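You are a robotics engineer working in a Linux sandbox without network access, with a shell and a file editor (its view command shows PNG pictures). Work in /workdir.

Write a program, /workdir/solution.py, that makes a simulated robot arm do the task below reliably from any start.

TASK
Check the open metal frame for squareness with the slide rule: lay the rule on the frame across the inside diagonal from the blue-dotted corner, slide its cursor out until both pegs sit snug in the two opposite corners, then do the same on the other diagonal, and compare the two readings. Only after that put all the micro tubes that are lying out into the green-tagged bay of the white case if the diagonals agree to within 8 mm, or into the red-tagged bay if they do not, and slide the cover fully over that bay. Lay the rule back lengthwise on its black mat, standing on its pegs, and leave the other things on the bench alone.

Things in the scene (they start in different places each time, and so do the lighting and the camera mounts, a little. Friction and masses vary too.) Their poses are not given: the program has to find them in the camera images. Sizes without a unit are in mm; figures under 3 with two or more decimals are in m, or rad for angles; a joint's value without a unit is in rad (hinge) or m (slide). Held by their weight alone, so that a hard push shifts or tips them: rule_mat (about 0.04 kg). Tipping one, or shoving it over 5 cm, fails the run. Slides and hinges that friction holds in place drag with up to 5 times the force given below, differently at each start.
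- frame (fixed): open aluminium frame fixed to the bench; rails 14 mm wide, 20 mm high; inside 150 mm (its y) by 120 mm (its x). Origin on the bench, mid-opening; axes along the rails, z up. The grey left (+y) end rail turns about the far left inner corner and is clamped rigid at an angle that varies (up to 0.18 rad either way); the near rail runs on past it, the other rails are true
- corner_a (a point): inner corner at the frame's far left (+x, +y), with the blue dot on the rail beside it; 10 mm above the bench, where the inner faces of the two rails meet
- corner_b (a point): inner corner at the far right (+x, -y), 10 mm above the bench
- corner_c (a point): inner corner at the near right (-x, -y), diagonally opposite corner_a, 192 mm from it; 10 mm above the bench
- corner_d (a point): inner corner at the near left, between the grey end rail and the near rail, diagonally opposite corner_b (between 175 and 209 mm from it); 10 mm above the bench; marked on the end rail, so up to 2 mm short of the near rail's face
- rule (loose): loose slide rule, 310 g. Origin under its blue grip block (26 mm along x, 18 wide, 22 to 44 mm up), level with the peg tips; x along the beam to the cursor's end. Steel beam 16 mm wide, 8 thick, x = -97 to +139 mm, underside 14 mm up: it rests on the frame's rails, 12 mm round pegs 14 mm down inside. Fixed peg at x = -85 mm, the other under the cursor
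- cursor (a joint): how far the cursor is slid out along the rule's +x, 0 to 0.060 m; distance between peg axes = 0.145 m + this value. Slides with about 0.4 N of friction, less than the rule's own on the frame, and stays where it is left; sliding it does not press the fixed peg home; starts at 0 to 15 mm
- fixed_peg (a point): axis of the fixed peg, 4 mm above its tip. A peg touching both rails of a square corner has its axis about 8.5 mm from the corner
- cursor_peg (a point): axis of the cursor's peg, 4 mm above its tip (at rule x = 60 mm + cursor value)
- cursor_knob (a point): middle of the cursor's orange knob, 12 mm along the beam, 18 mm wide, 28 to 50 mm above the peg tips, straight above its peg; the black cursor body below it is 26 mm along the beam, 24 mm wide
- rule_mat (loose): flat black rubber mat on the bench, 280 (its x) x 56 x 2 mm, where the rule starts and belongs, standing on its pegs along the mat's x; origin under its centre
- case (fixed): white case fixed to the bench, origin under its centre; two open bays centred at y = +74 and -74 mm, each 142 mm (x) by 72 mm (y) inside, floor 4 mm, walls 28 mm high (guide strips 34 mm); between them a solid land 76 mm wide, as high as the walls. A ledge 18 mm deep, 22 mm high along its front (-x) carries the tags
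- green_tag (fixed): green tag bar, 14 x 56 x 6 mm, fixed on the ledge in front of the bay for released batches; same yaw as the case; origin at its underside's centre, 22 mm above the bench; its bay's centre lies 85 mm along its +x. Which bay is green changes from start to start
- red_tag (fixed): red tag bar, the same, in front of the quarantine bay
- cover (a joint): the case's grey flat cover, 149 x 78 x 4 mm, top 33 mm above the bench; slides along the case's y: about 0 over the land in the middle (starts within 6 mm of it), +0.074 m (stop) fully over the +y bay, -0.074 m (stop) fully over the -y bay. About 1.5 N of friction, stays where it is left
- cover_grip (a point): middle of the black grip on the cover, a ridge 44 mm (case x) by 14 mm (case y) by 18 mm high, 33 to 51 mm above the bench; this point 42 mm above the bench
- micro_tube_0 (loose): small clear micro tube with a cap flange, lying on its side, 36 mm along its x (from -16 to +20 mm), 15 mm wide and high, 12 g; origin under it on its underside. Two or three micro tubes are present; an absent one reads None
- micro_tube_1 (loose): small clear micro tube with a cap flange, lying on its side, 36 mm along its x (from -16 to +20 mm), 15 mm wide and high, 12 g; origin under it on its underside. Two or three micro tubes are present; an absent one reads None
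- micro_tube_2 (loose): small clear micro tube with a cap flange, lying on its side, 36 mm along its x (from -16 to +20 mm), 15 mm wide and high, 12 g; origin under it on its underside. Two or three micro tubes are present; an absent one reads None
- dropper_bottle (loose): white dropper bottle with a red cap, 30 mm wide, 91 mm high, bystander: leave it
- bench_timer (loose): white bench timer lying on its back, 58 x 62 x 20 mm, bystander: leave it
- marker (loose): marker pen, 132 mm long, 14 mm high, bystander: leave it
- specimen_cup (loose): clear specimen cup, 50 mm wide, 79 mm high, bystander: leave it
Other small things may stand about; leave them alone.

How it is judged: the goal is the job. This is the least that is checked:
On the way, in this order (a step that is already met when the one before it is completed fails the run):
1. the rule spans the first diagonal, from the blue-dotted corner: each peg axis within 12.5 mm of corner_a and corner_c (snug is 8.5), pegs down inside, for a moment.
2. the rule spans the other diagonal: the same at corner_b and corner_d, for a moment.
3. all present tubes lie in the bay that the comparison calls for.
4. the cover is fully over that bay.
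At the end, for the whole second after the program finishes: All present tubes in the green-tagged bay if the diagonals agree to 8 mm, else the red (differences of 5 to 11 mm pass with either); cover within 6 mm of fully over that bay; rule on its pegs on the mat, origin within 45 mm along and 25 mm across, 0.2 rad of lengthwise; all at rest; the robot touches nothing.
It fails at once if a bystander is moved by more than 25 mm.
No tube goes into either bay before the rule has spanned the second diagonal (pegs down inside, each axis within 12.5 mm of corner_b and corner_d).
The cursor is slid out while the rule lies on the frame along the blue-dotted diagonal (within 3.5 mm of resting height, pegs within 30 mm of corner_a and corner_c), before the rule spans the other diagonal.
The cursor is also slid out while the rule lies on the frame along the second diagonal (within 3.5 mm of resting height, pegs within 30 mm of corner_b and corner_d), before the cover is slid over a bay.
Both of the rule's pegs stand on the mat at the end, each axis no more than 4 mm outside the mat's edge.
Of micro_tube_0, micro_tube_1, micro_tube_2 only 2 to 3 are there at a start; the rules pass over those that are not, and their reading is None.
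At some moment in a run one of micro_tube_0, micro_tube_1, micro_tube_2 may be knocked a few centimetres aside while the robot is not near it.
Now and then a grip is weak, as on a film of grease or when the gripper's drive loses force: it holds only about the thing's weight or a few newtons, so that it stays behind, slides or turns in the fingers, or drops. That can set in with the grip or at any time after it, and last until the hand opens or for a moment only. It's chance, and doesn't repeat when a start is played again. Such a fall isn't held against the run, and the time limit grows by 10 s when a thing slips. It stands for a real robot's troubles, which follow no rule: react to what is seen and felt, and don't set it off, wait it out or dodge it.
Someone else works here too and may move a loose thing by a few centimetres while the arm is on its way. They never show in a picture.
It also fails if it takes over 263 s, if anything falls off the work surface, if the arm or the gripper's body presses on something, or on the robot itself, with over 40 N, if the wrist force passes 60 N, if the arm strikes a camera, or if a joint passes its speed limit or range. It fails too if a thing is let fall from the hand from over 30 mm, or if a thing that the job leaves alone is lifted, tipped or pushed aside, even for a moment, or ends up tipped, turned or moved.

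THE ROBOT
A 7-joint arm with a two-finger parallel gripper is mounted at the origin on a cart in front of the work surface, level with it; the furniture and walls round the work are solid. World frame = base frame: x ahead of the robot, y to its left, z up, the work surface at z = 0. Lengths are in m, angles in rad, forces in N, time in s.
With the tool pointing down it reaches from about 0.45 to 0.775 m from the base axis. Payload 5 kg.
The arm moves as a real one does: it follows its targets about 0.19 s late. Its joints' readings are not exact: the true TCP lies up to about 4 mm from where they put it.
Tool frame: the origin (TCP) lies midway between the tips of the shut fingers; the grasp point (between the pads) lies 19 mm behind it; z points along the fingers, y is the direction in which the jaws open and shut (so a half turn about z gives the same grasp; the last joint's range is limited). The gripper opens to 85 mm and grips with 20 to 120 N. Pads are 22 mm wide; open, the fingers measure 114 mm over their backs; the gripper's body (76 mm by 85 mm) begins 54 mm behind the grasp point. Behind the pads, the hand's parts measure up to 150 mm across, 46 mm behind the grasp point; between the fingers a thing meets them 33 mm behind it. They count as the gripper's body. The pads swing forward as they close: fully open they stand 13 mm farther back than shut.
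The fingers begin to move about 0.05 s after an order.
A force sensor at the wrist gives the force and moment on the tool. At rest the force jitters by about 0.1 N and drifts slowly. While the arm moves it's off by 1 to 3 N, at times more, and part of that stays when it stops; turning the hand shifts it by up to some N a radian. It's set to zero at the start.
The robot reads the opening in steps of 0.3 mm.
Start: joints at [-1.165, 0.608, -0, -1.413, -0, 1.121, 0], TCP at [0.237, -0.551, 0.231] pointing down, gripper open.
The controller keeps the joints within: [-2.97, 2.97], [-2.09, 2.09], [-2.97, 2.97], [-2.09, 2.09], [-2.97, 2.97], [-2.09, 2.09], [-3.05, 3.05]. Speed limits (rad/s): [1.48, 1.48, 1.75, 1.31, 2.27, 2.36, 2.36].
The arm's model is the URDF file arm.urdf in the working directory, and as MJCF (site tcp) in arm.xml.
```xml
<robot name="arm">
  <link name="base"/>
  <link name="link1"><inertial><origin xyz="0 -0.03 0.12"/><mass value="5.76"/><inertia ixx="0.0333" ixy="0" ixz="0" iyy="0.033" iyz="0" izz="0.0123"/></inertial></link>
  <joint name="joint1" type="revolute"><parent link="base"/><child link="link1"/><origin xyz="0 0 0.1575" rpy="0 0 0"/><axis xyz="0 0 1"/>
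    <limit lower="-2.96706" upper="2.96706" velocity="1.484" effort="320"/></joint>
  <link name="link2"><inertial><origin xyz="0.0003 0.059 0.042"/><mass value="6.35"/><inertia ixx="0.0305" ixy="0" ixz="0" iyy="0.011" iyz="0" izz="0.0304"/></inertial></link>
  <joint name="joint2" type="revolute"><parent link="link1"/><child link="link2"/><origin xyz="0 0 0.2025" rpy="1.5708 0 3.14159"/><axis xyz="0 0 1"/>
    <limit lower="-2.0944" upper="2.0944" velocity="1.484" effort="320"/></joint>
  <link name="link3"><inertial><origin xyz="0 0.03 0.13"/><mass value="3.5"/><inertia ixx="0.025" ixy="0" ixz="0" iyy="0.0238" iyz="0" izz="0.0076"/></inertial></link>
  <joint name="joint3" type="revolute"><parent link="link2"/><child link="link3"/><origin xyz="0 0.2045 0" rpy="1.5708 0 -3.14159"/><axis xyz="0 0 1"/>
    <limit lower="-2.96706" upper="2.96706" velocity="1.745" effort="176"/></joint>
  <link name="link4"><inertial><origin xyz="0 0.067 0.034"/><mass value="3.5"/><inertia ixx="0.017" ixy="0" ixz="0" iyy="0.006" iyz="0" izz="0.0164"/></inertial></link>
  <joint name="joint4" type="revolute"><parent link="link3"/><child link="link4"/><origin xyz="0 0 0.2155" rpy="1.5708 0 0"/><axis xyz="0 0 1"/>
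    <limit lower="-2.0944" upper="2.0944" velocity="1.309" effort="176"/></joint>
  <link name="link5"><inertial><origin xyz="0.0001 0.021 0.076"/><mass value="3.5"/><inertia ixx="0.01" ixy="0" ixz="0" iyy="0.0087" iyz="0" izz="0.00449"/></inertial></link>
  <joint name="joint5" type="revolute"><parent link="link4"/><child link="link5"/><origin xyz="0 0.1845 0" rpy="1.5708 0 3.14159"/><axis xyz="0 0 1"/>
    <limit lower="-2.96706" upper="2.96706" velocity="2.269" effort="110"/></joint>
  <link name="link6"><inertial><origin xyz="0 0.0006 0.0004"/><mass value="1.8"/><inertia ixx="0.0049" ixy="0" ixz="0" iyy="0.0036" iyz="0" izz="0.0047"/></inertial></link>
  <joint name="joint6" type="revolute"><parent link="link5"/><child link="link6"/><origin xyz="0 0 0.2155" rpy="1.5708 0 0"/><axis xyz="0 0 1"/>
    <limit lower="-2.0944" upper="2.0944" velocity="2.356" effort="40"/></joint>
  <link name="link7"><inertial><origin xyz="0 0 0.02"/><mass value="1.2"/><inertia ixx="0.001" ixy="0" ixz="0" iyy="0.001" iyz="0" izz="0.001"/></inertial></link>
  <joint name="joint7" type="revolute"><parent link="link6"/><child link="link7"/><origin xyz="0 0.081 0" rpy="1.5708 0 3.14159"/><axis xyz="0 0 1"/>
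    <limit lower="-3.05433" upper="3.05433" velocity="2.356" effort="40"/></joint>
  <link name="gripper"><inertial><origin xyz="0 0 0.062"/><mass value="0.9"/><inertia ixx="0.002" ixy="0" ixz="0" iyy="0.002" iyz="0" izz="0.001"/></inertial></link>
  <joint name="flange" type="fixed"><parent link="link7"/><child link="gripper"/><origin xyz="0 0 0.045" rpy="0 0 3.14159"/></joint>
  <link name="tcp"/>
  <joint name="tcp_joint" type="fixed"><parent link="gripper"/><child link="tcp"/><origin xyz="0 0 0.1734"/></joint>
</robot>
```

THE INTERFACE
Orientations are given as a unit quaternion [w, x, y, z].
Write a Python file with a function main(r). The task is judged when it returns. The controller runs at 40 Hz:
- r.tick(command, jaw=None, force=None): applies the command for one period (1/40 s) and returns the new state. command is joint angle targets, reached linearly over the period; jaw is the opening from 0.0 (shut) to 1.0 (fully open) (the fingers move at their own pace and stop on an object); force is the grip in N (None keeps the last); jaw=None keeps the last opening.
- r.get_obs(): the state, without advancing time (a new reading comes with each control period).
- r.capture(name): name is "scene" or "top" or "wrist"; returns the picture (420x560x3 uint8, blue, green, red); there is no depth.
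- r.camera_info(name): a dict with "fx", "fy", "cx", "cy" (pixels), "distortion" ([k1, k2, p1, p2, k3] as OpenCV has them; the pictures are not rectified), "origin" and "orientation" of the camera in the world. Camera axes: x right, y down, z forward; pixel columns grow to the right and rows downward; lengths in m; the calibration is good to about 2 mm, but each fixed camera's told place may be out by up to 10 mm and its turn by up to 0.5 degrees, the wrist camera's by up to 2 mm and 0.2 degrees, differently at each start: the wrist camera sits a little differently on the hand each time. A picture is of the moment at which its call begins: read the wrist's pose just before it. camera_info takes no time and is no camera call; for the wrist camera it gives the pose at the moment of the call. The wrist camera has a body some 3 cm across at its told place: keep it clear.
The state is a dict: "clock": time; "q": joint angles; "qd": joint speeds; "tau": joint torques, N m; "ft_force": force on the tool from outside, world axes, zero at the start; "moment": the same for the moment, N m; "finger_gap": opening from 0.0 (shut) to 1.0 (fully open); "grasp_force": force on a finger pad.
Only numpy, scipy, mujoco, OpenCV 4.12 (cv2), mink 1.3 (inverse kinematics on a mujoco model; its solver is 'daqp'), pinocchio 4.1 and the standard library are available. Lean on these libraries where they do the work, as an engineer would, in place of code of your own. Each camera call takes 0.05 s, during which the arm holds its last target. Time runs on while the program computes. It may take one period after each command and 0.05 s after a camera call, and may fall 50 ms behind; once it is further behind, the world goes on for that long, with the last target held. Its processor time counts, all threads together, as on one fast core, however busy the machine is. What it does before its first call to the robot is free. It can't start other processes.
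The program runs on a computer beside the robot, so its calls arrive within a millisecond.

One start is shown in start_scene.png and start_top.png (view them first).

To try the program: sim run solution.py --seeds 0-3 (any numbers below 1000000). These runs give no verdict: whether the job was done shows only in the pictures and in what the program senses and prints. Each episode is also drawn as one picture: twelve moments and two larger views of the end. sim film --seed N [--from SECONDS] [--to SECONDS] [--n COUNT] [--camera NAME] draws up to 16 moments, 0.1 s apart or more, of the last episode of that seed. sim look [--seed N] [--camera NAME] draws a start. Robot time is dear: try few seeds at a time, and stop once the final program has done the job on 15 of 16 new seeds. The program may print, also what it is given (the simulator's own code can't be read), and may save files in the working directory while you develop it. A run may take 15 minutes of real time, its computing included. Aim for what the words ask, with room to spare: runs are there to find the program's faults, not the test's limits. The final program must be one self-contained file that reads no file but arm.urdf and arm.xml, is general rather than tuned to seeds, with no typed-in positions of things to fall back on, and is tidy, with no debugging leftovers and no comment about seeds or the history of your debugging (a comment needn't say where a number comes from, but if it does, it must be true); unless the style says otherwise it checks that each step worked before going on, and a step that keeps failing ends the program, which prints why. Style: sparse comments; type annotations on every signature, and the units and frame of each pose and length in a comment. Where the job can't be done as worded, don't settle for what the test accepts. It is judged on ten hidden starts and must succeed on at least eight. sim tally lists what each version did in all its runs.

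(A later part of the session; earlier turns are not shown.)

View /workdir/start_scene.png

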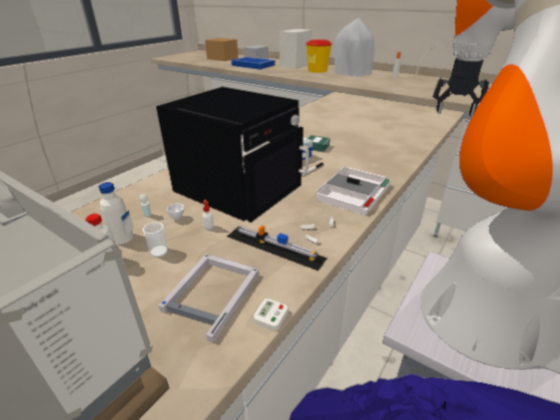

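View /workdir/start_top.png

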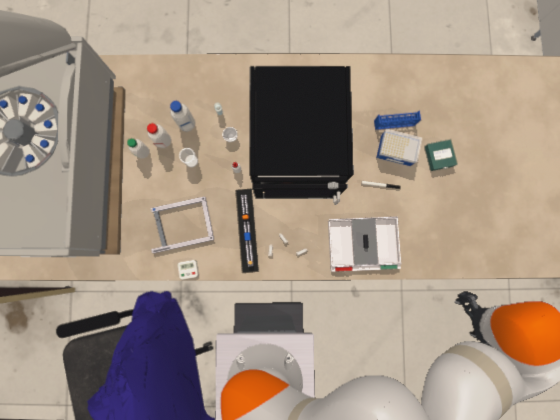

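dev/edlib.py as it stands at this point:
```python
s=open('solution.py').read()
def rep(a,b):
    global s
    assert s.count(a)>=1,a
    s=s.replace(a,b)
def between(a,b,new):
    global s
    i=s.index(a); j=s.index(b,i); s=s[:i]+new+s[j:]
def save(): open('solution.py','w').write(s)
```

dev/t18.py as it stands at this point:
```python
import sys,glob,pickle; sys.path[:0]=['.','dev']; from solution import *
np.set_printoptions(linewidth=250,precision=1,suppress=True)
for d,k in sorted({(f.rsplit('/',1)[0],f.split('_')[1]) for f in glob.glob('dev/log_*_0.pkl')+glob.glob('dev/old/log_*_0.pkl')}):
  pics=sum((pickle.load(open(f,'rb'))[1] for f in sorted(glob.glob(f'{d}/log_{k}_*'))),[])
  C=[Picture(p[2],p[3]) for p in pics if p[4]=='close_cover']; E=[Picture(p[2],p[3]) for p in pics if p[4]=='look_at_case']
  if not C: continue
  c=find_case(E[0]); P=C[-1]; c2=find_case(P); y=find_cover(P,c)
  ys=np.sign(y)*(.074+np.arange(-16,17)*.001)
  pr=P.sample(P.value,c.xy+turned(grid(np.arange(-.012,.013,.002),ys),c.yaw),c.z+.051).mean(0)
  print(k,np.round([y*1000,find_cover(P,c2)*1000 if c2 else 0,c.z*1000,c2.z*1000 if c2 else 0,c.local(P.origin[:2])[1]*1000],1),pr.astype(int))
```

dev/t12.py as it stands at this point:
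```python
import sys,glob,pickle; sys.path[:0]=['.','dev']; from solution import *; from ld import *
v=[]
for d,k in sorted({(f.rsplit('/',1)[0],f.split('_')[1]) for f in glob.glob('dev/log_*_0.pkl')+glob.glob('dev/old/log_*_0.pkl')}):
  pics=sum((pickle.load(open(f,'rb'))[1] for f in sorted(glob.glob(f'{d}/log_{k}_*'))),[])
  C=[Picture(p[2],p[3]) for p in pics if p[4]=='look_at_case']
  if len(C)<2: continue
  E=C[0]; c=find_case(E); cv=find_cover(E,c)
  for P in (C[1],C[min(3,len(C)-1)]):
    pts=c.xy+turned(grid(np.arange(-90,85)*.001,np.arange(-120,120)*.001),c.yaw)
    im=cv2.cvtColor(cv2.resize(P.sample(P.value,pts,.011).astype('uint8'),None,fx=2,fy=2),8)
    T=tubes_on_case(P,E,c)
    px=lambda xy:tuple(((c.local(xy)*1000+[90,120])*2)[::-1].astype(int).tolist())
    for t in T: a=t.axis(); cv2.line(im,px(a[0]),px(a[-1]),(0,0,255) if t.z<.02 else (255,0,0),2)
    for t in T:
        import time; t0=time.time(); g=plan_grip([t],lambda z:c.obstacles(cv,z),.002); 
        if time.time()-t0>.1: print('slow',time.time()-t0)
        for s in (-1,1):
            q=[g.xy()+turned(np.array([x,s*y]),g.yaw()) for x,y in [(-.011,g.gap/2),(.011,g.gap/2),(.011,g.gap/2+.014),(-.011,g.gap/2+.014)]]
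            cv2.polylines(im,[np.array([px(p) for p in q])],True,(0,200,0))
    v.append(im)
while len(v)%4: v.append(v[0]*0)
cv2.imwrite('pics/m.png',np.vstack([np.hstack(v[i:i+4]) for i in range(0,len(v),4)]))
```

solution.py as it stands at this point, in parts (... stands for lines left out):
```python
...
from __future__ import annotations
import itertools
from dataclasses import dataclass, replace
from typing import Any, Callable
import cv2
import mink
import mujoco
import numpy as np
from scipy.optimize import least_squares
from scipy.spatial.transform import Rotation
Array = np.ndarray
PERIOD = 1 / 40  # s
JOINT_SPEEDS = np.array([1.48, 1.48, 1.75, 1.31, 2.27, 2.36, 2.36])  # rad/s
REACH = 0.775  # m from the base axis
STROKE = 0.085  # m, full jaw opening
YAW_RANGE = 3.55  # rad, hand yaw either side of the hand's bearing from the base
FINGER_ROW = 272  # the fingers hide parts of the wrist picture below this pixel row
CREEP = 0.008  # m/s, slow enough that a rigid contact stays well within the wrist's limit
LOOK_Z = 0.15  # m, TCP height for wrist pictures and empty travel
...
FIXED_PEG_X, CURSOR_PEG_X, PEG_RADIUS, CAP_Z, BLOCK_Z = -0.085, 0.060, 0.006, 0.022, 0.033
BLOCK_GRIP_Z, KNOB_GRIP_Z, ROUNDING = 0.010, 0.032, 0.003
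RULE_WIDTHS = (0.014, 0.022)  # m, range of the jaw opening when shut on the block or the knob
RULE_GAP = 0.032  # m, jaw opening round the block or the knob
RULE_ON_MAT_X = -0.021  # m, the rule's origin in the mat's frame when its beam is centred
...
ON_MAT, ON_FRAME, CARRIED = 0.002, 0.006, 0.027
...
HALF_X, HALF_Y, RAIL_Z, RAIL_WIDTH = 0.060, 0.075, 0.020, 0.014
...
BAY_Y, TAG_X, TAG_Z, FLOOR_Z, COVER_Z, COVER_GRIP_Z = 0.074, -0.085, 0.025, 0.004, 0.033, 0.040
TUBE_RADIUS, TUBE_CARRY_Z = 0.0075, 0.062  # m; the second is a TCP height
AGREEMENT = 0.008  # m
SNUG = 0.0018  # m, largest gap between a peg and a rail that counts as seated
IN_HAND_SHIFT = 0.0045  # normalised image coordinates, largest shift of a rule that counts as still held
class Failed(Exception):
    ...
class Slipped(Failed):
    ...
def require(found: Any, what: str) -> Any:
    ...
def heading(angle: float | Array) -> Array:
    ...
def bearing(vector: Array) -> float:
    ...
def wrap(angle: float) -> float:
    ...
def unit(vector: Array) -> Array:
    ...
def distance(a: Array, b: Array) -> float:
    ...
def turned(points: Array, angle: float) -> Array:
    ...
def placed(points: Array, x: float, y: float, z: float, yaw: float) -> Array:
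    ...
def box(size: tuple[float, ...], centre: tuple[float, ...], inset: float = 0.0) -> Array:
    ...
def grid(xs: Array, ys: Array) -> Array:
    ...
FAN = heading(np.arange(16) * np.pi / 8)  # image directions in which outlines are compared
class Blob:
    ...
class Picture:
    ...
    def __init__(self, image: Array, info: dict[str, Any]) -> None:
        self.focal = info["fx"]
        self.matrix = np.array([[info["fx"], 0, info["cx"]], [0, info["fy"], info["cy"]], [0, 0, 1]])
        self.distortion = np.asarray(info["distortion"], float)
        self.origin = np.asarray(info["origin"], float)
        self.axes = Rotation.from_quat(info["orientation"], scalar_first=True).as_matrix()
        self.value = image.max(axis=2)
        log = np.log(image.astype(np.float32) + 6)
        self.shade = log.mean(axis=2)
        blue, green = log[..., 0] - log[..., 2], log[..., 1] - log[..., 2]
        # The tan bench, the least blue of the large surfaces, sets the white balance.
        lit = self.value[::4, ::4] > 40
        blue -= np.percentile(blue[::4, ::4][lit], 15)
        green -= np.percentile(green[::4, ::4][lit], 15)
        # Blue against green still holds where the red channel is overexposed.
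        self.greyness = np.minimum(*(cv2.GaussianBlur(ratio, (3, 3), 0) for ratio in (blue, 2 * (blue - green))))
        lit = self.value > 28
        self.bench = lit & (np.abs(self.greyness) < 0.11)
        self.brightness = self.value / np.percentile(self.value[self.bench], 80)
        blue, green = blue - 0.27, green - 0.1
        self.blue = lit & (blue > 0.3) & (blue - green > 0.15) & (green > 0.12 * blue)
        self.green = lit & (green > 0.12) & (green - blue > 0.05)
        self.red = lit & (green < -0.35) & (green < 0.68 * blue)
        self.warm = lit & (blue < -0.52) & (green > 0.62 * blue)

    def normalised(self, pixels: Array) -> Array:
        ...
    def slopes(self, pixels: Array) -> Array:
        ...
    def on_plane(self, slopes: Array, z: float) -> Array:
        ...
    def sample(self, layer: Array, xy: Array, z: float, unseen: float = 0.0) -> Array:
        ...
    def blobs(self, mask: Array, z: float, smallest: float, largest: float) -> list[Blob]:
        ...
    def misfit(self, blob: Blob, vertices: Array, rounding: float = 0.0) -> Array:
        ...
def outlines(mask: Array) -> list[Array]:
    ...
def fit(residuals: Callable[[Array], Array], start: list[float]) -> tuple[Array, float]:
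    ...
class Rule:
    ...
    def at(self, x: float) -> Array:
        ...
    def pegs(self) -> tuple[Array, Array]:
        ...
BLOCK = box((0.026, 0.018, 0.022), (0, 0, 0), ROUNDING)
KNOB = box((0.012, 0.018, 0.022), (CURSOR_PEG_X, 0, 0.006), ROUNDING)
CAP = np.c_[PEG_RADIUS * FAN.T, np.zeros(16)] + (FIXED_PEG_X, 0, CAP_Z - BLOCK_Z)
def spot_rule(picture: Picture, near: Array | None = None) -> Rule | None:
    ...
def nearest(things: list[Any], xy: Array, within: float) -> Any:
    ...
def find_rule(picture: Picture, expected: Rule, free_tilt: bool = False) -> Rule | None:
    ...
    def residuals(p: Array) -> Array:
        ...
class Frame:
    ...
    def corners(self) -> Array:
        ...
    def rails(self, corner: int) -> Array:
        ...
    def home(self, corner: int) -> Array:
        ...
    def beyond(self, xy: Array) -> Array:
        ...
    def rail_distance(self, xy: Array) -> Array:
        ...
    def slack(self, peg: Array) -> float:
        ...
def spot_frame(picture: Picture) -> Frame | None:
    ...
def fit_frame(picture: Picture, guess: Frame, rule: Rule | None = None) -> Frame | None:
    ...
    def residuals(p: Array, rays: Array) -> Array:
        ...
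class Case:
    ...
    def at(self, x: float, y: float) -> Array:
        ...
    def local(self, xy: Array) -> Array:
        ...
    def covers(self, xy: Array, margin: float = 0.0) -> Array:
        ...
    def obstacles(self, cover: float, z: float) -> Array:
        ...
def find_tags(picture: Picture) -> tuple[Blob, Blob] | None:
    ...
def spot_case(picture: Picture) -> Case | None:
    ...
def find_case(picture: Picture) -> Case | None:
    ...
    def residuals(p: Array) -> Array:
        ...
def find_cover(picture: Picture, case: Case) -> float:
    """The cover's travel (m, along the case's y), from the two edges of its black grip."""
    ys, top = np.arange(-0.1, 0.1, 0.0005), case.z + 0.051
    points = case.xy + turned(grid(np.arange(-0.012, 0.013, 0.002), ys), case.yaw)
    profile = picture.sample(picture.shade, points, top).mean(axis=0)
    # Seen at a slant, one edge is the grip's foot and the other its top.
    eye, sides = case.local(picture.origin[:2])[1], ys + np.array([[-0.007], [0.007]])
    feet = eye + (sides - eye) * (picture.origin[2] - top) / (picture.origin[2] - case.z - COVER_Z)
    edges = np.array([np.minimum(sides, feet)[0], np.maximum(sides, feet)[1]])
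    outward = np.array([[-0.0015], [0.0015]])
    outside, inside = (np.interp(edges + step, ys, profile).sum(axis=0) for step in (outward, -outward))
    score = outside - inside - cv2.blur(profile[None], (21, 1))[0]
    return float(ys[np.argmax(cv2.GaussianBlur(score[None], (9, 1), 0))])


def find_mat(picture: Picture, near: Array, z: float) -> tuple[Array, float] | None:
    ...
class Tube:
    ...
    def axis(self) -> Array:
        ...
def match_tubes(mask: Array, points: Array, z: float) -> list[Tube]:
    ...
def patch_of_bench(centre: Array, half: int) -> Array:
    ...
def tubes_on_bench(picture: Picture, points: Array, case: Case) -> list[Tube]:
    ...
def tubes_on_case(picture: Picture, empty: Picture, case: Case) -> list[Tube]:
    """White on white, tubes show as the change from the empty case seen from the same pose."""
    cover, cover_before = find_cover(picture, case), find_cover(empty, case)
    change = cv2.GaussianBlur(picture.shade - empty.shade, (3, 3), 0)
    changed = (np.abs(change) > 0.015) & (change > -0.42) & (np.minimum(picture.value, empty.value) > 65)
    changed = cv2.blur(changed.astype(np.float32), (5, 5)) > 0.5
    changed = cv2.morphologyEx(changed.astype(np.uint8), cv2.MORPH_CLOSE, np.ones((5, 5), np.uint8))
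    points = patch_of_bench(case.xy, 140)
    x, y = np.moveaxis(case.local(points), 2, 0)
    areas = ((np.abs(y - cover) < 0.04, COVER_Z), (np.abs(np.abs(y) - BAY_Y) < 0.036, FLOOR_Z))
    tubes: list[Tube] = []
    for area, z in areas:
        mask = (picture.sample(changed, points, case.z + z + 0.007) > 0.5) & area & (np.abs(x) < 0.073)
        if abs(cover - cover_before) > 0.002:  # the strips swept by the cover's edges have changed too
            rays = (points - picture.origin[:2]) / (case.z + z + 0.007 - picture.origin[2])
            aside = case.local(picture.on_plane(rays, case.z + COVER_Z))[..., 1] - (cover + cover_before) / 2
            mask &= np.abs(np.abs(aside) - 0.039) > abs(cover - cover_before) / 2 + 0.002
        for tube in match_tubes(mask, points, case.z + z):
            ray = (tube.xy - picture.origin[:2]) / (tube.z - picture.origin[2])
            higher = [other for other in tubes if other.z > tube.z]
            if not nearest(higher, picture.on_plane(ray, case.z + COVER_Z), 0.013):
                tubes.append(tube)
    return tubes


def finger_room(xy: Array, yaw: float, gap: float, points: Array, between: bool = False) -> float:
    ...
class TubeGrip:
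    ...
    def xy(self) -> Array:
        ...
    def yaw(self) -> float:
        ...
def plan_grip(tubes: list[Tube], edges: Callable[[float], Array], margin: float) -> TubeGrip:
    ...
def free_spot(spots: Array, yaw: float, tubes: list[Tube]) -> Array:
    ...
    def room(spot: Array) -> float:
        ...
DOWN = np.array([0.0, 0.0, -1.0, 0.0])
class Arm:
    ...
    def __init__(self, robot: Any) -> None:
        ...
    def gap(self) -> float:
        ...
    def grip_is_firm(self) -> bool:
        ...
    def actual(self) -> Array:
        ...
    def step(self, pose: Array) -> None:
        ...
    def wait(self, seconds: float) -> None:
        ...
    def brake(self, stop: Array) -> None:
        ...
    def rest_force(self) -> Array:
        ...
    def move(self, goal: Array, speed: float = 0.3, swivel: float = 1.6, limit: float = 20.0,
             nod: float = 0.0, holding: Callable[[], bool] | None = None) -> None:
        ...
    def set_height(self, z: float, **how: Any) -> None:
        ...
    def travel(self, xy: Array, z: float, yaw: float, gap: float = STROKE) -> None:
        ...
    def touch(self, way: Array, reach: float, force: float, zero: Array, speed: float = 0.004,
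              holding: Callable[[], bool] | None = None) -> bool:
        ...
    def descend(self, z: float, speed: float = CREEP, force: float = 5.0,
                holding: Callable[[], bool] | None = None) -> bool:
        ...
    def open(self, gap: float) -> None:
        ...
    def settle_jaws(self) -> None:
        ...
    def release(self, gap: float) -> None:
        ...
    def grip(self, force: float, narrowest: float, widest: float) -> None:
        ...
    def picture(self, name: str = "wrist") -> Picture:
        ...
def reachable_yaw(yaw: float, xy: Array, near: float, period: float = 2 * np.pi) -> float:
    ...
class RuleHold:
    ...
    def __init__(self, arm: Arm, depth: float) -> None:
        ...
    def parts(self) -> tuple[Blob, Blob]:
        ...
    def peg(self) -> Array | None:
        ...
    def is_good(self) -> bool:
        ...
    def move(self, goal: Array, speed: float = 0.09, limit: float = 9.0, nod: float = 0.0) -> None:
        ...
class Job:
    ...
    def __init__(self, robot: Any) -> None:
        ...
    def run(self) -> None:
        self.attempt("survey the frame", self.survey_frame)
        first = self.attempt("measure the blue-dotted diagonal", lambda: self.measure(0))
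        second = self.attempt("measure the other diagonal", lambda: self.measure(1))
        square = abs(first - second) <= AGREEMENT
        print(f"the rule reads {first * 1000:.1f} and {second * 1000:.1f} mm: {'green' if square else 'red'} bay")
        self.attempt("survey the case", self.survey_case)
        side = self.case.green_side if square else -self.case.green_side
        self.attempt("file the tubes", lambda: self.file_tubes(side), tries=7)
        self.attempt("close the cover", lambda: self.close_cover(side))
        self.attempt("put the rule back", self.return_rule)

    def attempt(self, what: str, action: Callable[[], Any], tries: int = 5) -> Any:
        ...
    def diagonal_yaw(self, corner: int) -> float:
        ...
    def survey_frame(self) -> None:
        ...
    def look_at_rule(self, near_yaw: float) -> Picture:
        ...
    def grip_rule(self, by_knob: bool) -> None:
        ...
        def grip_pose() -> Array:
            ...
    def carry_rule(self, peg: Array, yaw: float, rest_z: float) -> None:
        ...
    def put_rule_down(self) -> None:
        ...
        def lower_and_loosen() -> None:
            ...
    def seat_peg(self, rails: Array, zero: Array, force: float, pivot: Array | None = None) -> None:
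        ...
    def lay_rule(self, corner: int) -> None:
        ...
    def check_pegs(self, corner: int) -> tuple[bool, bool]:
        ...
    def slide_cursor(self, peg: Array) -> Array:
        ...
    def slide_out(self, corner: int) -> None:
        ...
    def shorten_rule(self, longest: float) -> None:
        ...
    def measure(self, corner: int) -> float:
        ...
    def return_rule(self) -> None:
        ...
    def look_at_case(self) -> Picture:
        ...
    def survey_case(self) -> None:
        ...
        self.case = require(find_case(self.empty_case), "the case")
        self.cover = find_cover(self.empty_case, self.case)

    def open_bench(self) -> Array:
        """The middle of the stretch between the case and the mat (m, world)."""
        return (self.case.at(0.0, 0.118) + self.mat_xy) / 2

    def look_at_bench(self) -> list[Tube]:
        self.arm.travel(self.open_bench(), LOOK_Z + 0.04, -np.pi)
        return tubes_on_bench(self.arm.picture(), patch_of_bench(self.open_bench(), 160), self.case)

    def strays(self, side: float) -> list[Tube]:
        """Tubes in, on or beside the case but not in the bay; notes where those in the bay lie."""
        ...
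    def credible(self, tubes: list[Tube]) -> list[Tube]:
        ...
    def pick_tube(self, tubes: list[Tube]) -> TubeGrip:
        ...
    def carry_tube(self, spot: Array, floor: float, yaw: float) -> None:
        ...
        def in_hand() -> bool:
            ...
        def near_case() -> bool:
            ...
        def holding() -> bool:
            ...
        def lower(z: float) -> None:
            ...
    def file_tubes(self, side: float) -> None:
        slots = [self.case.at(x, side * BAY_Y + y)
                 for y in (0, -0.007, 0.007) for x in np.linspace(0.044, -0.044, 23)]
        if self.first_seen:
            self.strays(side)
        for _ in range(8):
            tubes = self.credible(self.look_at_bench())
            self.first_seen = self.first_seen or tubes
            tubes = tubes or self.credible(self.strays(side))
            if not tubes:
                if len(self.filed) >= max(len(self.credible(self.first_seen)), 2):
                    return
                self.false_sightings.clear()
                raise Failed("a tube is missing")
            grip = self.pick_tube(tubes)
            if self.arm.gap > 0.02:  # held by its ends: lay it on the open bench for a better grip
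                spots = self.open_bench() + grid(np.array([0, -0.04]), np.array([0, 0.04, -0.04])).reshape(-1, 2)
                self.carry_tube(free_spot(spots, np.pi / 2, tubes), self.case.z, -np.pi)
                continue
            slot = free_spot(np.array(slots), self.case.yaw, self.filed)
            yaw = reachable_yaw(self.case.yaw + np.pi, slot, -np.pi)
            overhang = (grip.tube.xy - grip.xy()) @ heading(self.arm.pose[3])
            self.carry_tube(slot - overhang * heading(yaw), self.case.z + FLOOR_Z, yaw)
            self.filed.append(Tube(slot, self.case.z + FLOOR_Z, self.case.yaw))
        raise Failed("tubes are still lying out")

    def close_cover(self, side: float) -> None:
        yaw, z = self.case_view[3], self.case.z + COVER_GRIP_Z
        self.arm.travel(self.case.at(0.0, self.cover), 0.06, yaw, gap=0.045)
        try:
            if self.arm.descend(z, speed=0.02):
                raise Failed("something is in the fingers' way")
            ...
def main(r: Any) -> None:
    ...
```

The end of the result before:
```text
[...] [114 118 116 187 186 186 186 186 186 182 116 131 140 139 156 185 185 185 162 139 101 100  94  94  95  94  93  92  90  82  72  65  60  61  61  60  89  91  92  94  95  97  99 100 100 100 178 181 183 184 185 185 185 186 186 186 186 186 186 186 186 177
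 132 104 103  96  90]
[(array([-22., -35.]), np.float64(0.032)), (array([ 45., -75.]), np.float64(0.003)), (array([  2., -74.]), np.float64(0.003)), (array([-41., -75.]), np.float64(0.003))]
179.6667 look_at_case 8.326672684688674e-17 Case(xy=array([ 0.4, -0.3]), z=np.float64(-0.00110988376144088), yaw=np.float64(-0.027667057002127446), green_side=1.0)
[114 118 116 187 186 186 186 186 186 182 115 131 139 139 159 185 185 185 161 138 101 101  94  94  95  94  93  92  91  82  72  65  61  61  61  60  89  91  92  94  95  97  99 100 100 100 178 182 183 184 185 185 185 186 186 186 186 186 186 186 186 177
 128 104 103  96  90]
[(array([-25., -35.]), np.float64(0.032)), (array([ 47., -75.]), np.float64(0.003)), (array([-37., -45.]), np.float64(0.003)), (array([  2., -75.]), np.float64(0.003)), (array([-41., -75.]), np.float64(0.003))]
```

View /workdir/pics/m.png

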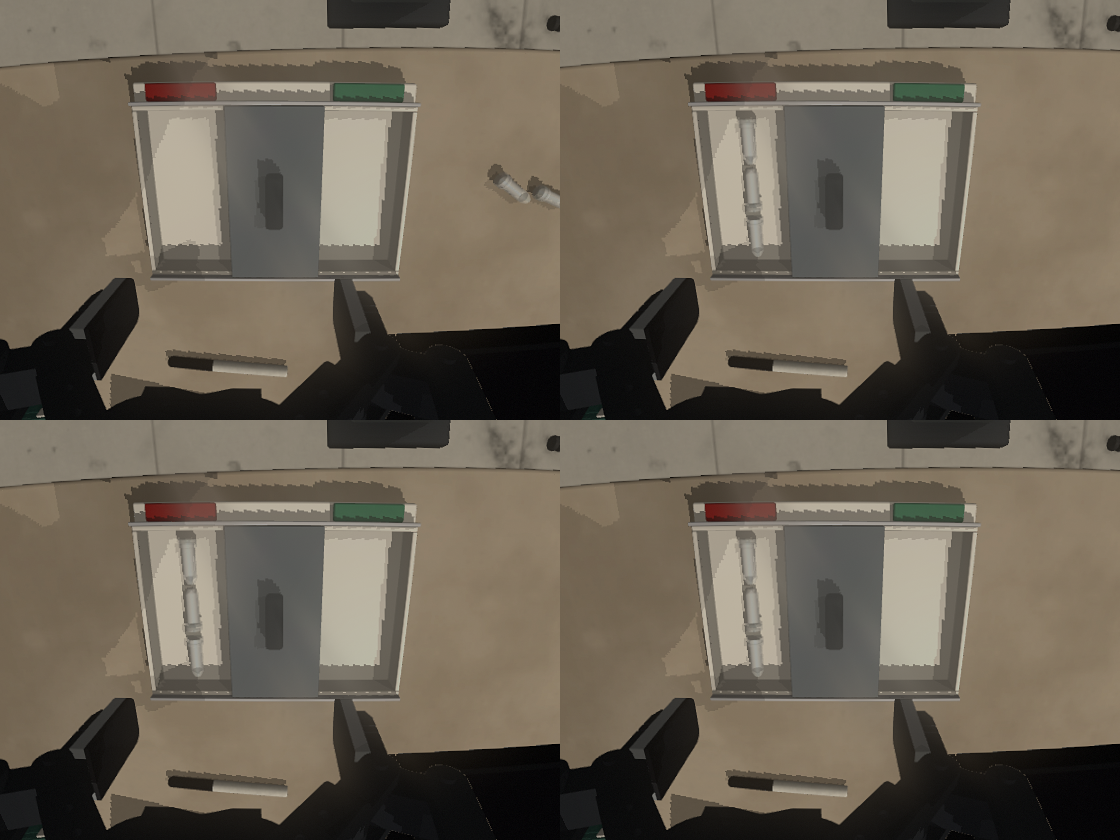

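```bash
cd /workdir && cat > dev/t20.py <<'EOF'
import sys,glob,pickle; sys.path[:0]=['.','dev']; from solution import *
np.set_printoptions(linewidth=250,precision=1,suppress=True)
k=sys.argv[1]
D=[pickle.load(open(f,'rb')) for f in sorted(glob.glob(f'dev/log_{k}_*'))]; log=D[0][0]; pics=sum((d[1] for d in D),[])
print([(round(p[0],1),p[4]) for p in pics if p[0]<108])
T=np.array([l[0] for l in log]);G=np.array([l[6] for l in log])
print(G[(T>12.5)&(T<16)][::3]); print(G[(T>23)&(T<29)][::3])
R=[p for p in pics if p[4]=='look_at_rule']; H=[p for p in pics if p[4]=='parts']
v=[]
for p in [R[-3],R[-1],H[0],H[-1]]:
    Q=Picture(*p[2:4]); m=p[2].copy()
    for mask,c in((Q.blue,(0,255,0)),(Q.warm,(0,0,255))):
        for o in outlines(mask): m[o[:,1],o[:,0]]=c
    v.append(cv2.resize(m[20:380,190:330],None,fx=2.5,fy=2.5,interpolation=0))
cv2.imwrite('pics/m.png',np.hstack(v))
EOF
python dev/t20.py 30994
```

View /workdir/pics/m.png

```text
[(0, '__init__'), (0, '__init__'), (3.8, 'survey_frame'), (5.8, 'survey_frame'), (8.2, 'look_at_rule'), (9.2, 'grip_rule'), (12.3, 'parts'), (18.3, 'look_at_rule'), (19.4, 'grip_rule'), (22.4, 'parts'), (30.9, 'look_at_rule'), (32.0, 'grip_rule'), (35.1, 'parts'), (37.7, 'parts'), (40.3, 'parts'), (54.1, 'look_at_rule'), (55.3, 'grip_rule'), (64.7, 'look_at_rule'), (65.4, 'look_at_rule'), (66.7, 'grip_rule'), (73.4, 'look_at_rule'), (74.5, 'grip_rule'), (77.5, 'parts'), (80.1, 'parts'), (92.3, 'look_at_rule'), (93.4, 'grip_rule'), (103.5, 'look_at_rule'), (106.8, 'look_at_case')]
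[78.7 77.4 76.8 74.7 73.1 70.9 79.7 79.7 79.7 79.7 79.7 79.7 79.7 79.7 79.7 79.7 79.7 79.7 79.7 79.7 79.7 79.7 79.7 79.7 79.7 79.7 79.7 80.2 80.7 81.2 81.4 81.  81.  81.  81.  81.  81.  81.  81.  81.  81.  80.9  0.   0.   0. ]
[77.9 77.9 77.9 77.9 77.9 77.9 77.9 77.9 77.9 77.9 77.9 78.  78.  78.1 45.2 82.3 82.3 82.3 82.3 82.3 82.3 82.3 82.3 82.3 82.3 82.3 82.3 82.3 82.3 82.3 82.3 82.3 82.3 82.2 82.2 82.3 82.3 82.3 82.3 82.3 82.3 82.3 82.3 82.3 82.2 82.2 82.3 82.3 82.3
 82.3 82.3 82.2 82.3 82.3 82.3 82.3 82.8 83.4 83.8 83.5 83.4 83.4 83.4 83.4 83.4 83.4 83.4 83.4 83.3 83.3  0.   0.   0.   0.   0.   0.   0. ]
```

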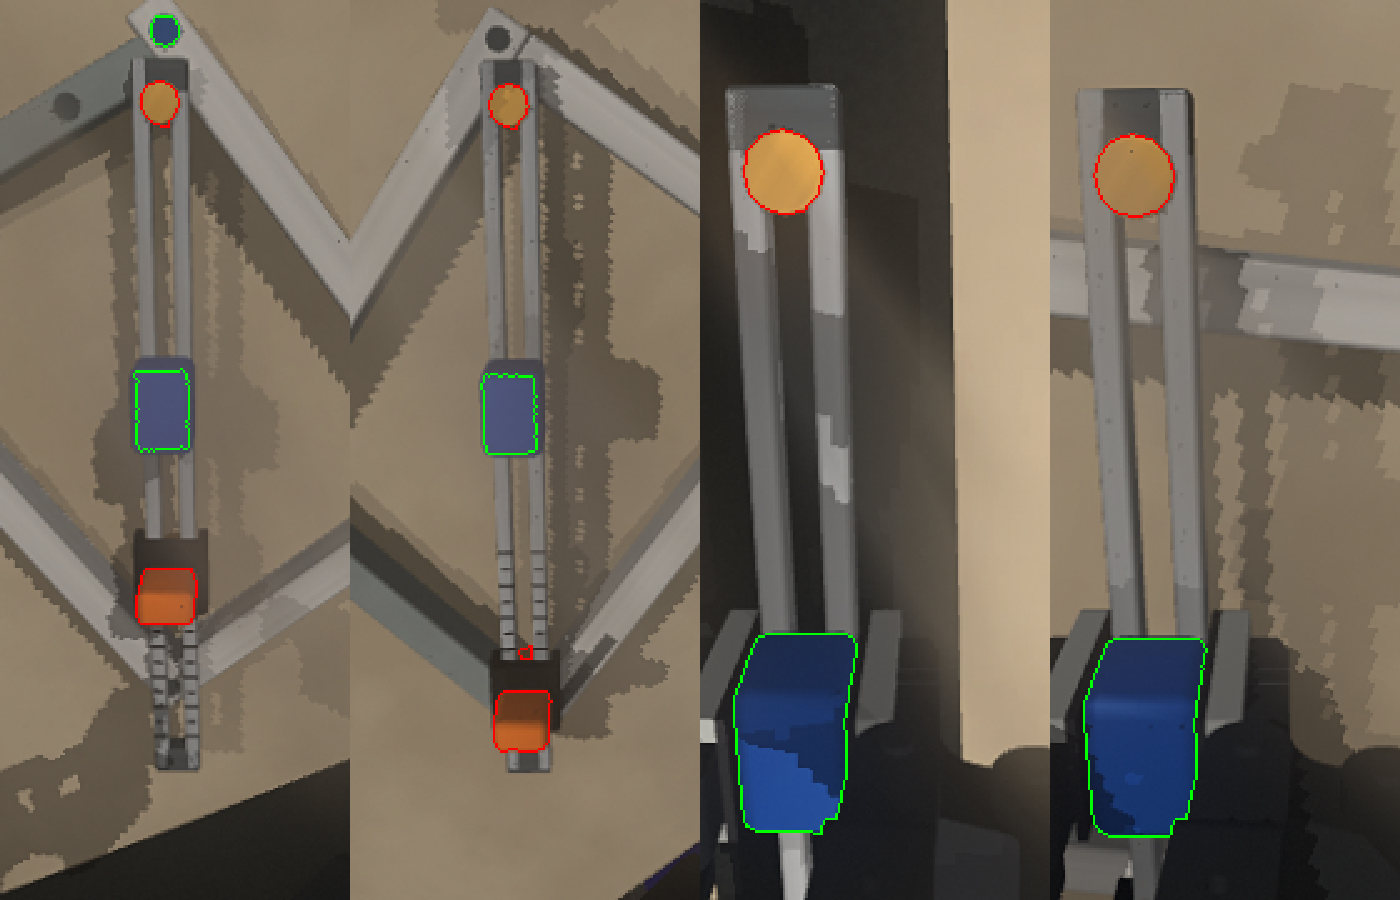

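```bash
cd /workdir && cp solution.py dev/solution_v15.py && cat > dev/ed18.py <<'EOF'
import sys,re; sys.path.insert(0,'dev')
from edlib import rep,between,save
rep('''    score = outside - inside - cv2.blur(profile[None], (21, 1))[0]
    return float(ys[np.argmax(cv2.GaussianBlur(score[None], (9, 1), 0))])
''','''    grip_shade, cover_shade = (cv2.blur(profile[None], (width, 1)) for width in (21, 141))
    score = cv2.GaussianBlur(outside - inside - 2 * (grip_shade + cover_shade), (9, 1), 0)[0]
    return float(ys[np.argmax(np.where(np.abs(ys) < BAY_Y + 0.006, score, -np.inf))])
''')
rep('''        self.blue = lit & (blue > 0.3) & (blue - green > 0.15) & (green > 0.12 * blue)
''','''        # Haze on the lens pales the colours, so blue is judged against the bluest spot nearby.
        bluest = cv2.dilate(cv2.blur(blue * lit, (5, 5)), np.ones((21, 21), np.uint8))
        least = np.clip(0.35 * bluest, 0.12, 0.3)
        self.blue = lit & (bluest > 0.27) & (blue > least) & (blue - green > least / 2) & (green > 0.12 * blue)
''')
rep('''    changed = cv2.blur(changed.astype(np.float32), (5, 5)) > 0.5
''','''    changed &= cv2.dilate(np.abs(change), np.ones((17, 17), np.uint8)) > 0.07
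    changed = cv2.blur(changed.astype(np.float32), (5, 5)) > 0.5
''')
save()
EOF
python dev/ed18.py; cat > dev/t21.py <<'EOF'
import sys,glob,pickle,time; sys.path[:0]=['.','dev']
import solution as S, solution_v15 as O, numpy as np
for d,k in sorted({(f.rsplit('/',1)[0],f.split('_')[1]) for f in glob.glob('dev/log_*_0.pkl')+glob.glob('dev/old/log_*_0.pkl')}):
  pics=sum((pickle.load(open(f,'rb'))[1] for f in sorted(glob.glob(f'{d}/log_{k}_*'))),[])
  C=[S.Picture(p[2],p[3]) for p in pics if p[4] in('look_at_case','close_cover')]
  if C:
    E=C[0]; c=S.find_case(E)
    print(k,'cover',[(round(O.find_cover(P,c)*1000,1),round(S.find_cover(P,c)*1000,1)) for P in C[:1]+C[-1:]], [(len(O.tubes_on_case(P,E,c)),len(S.tubes_on_case(P,E,c))) for P in C[1:] if abs(S.find_cover(P,c))<.03])
  out=[]
  for p in pics:
    if p[4] in('look_at_rule','grip_rule'):
      r=[]
      for M in (O,S):
        P=M.Picture(p[2],p[3]); g=M.spot_rule(P)
        r.append(g and M.find_rule(P,M.replace(g,z=.004)))
      if r[0] and r[1]:
        e=np.r_[np.linalg.norm(r[1].xy-r[0].xy),r[1].cursor-r[0].cursor]*1000
        if abs(e).max()>.15: out.append((round(p[0]),*e.round(1).tolist(),round(float(145+r[1].cursor*1000),1)))
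      elif r[0] or r[1]: out.append((round(p[0]),bool(r[0]),bool(r[1])))
  print(k,'rule',out)
t=time.process_time(); [S.Picture(p[2],p[3]) for _ in range(10)]; print((time.process_time()-t)/10)
EOF
python dev/t21.py; cat dev/t9.py | head -30
```

```text
22401 cover [(5.5, 5.5), (3.0, 3.0)] [(1, 1), (3, 3), (3, 3), (3, 3), (2, 2), (3, 3), (3, 3), (3, 3), (3, 3), (3, 3), (3, 3), (3, 3)]
22401 rule []
23484 cover [(0.5, 0.5), (-74.5, -74.5)] [(2, 2)]
23484 rule []
29094 cover [(2.5, 2.5), (-73.5, -73.5)] [(2, 2)]
29094 rule []
30589 cover [(4.5, 4.5), (-74.5, -74.5)] [(1, 1), (3, 3)]
30589 rule []
30994 cover [(0.0, 0.0), (90.0, -74.0)] [(5, 3), (4, 3), (5, 3)]
30994 rule [(65, 0.2, -1.2, 176.0), (73, 0.1, -0.2, 146.5), (92, 0.2, -0.6, 146.4), (104, 0.1, -0.5, 191.2)]
45763 cover [(-3.0, -3.0), (-74.5, -74.0)] []
45763 rule []
46354 cover [(-0.5, -0.5), (-74.0, -74.0)] [(3, 3)]
46354 rule []
57873 rule []
58710 cover [(3.5, 3.5), (74.5, 74.5)] [(2, 2), (3, 3)]
58710 rule []
60077 cover [(5.5, 5.5), (-74.0, -74.0)] []
60077 rule []
86476 cover [(-2.0, -2.0), (74.5, 74.5)] [(2, 2)]
86476 rule []
89685 cover [(-2.5, -2.5), (74.5, 74.5)] [(2, 2)]
89685 rule []
90411 cover [(3.5, 3.5), (-74.0, -74.0)] [(3, 3)]
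90411 rule []
08542 cover [(0.0, 0.0), (0.0, 0.0)] [(0, 0), (1, 1), (2, 2)]
08542 rule []
21434 rule []
22401 cover [(5.5, 5.5), (5.5, 5.5)] []
22401 rule []
44727 rule []
49389 rule []
53080 rule []
56023 cover [(-0.5, -0.5), (-0.5, -0.5)] [(1, 1), (3, 3), (3, 3), (3, 3)]
56023 rule []
62488 cover [(-3.0, -3.0), (-3.0, -3.0)] [(0, 0), (4, 4), (4, 4)]
62488 rule []
70937 rule []
83248 rule []
84800 rule []
94073 cover [(-3.5, -3.5), (-3.5, -3.5)] [(1, 1), (2, 2), (1, 1), (2, 2)]
94073 rule []
0.011521076900000083
import sys,glob; sys.path[:0]=['.','dev']; from solution import *; from ld import *
i=load('21434')[1][0][3]
for f in sorted(glob.glob('dev/tops/*.png')):
    P=Picture(cv2.imread(f),i); r,fr,c=spot_rule(P),spot_frame(P),spot_case(P)
    ok=r and fr and c and distance(r.xy,np.array([.47,.07]))<.07 and abs(r.yaw)<.2 and distance(fr.xy,np.array([.52,.28]))<.07 and distance(c.xy,np.array([.45,-.32]))<.07
    g=[1 for b in P.blobs(P.green,TAG_Z,10,2500) if b.xy[0]<.5 and -.5<b.xy[1]<0]; rr=[1 for b in P.blobs(P.red,TAG_Z,10,2500) if b.xy[0]<.5 and -.5<b.xy[1]<0]
    k=[1 for b in P.blobs(P.warm,.043,10,2500) if .45<b.xy[0]<.6 and 0<b.xy[1]<.15]; bl=[1 for b in P.blobs(P.blue,.037,10,2500) if .4<b.xy[0]<.6 and 0<b.xy[1]<.15]
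    print(f[9:12],'ok' if ok else ('BAD',r,fr,c),g,rr,k,bl,end=' | ')
```

```bash
cd /workdir && python dev/t9.py | tr '|' '\n' | grep -c " ok "; python dev/t9.py | tr '|' '\n' | grep BAD | cut -c1-200; cat > dev/t22.py <<'EOF'
import sys,glob,pickle,time; sys.path[:0]=['.','dev']
from solution import *
from collections import Counter
rng=np.random.default_rng(0)
def haze(im,a):
    y,x=np.mgrid[:420,:560]; c=rng.uniform((200,80),(360,260)); w=a*np.exp(-((x-c[0])**2+(y-c[1])**2)/2/70**2)[...,None]
    return (im*(1-w)+w*cv2.GaussianBlur(im,(0,0),35)).astype('uint8')
for a in (.3,.45,.6):
  R=Counter(); err=[]
  for k in sorted({f.split('_')[1] for f in glob.glob('dev/log_*_0.pkl')}-{'30994'}):
    pics=sum((pickle.load(open(f,'rb'))[1] for f in sorted(glob.glob(f'dev/log_{k}_*'))),[])
    c=None
    for p in pics:
      if p[4] not in('look_at_rule','grip_rule','survey_frame','look_at_case','close_cover','look_at_bench'): continue
      A,B=Picture(p[2],p[3]),Picture(haze(p[2],a),p[3])
      if p[4] in('look_at_rule','grip_rule'):
        g=spot_rule(A); x=g and find_rule(A,replace(g,z=.004))
        if x: y=find_rule(B,x); R['rule',bool(y)]+=1; err+=[abs(y.cursor-x.cursor)] if y else []
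      elif p[4]=='survey_frame':
        g=spot_frame(A); x=g and fit_frame(A,g)
        if x: y=fit_frame(B,spot_frame(B) or x); R['frame',bool(y and np.abs(y.corners()-x.corners()).max()<.0012)]+=1
      elif p[4]=='look_at_case':
        c=find_case(A); y=find_case(B); R['case',bool(y and distance(y.xy,c.xy)<.002)]+=1; R['cover',abs(find_cover(A,c)-find_cover(B,c))<.002]+=1
      elif p[4]=='close_cover': R['shut',abs(find_cover(A,c)-find_cover(B,c))<.002]+=1
      elif p[4]=='look_at_bench':
        pts=patch_of_bench(A.origin[:2],160); R['tubes',len(tubes_on_bench(A,pts,c))==len(tubes_on_bench(B,pts,c))]+=1
  print(a,sorted(R.items()),np.percentile(err,[50,95,100]).round(4))
EOF
python dev/t22.py; sed -i 's/^  for P in (C\[1\],C\[min(3,len(C)-1)\]):/  for P in (C[-1],):/' dev/t12.py; python dev/t12.py
```

View /workdir/pics/m.png

```text
0
0.3 [(('case', True), 33), (('cover', True), 33), (('frame', True), 24), (('rule', True), 147), (('shut', True), 10), (('tubes', True), 41)] [0.0001 0.0004 0.0006]
0.45 [(('case', True), 33), (('cover', True), 33), (('frame', True), 24), (('rule', True), 147), (('shut', True), 10), (('tubes', True), 41)] [0.0001 0.0005 0.0025]
0.6 [(('case', False), 1), (('case', True), 32), (('cover', True), 33), (('frame', True), 24), (('rule', False), 1), (('rule', True), 146), (('shut', True), 10), (('tubes', True), 41)] [0.0001 0.001  0.0034]
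Traceback (most recent call last):
  File "/workdir/dev/t9.py", line 2, in <module>
    i=load('21434')[1][0][3]
      ~~~~^^^^^^^^^
  File "/workdir/dev/ld.py", line 4, in load
    return P[0][0],sum((p[1] for p in P),[])
           ~^^^
IndexError: list index out of range
Traceback (most recent call last):
  File "/workdir/dev/t9.py", line 2, in <module>
    i=load('21434')[1][0][3]
      ~~~~^^^^^^^^^
  File "/workdir/dev/ld.py", line 4, in load
    return P[0][0],sum((p[1] for p in P),[])
           ~^^^
IndexError: list index out of range
```

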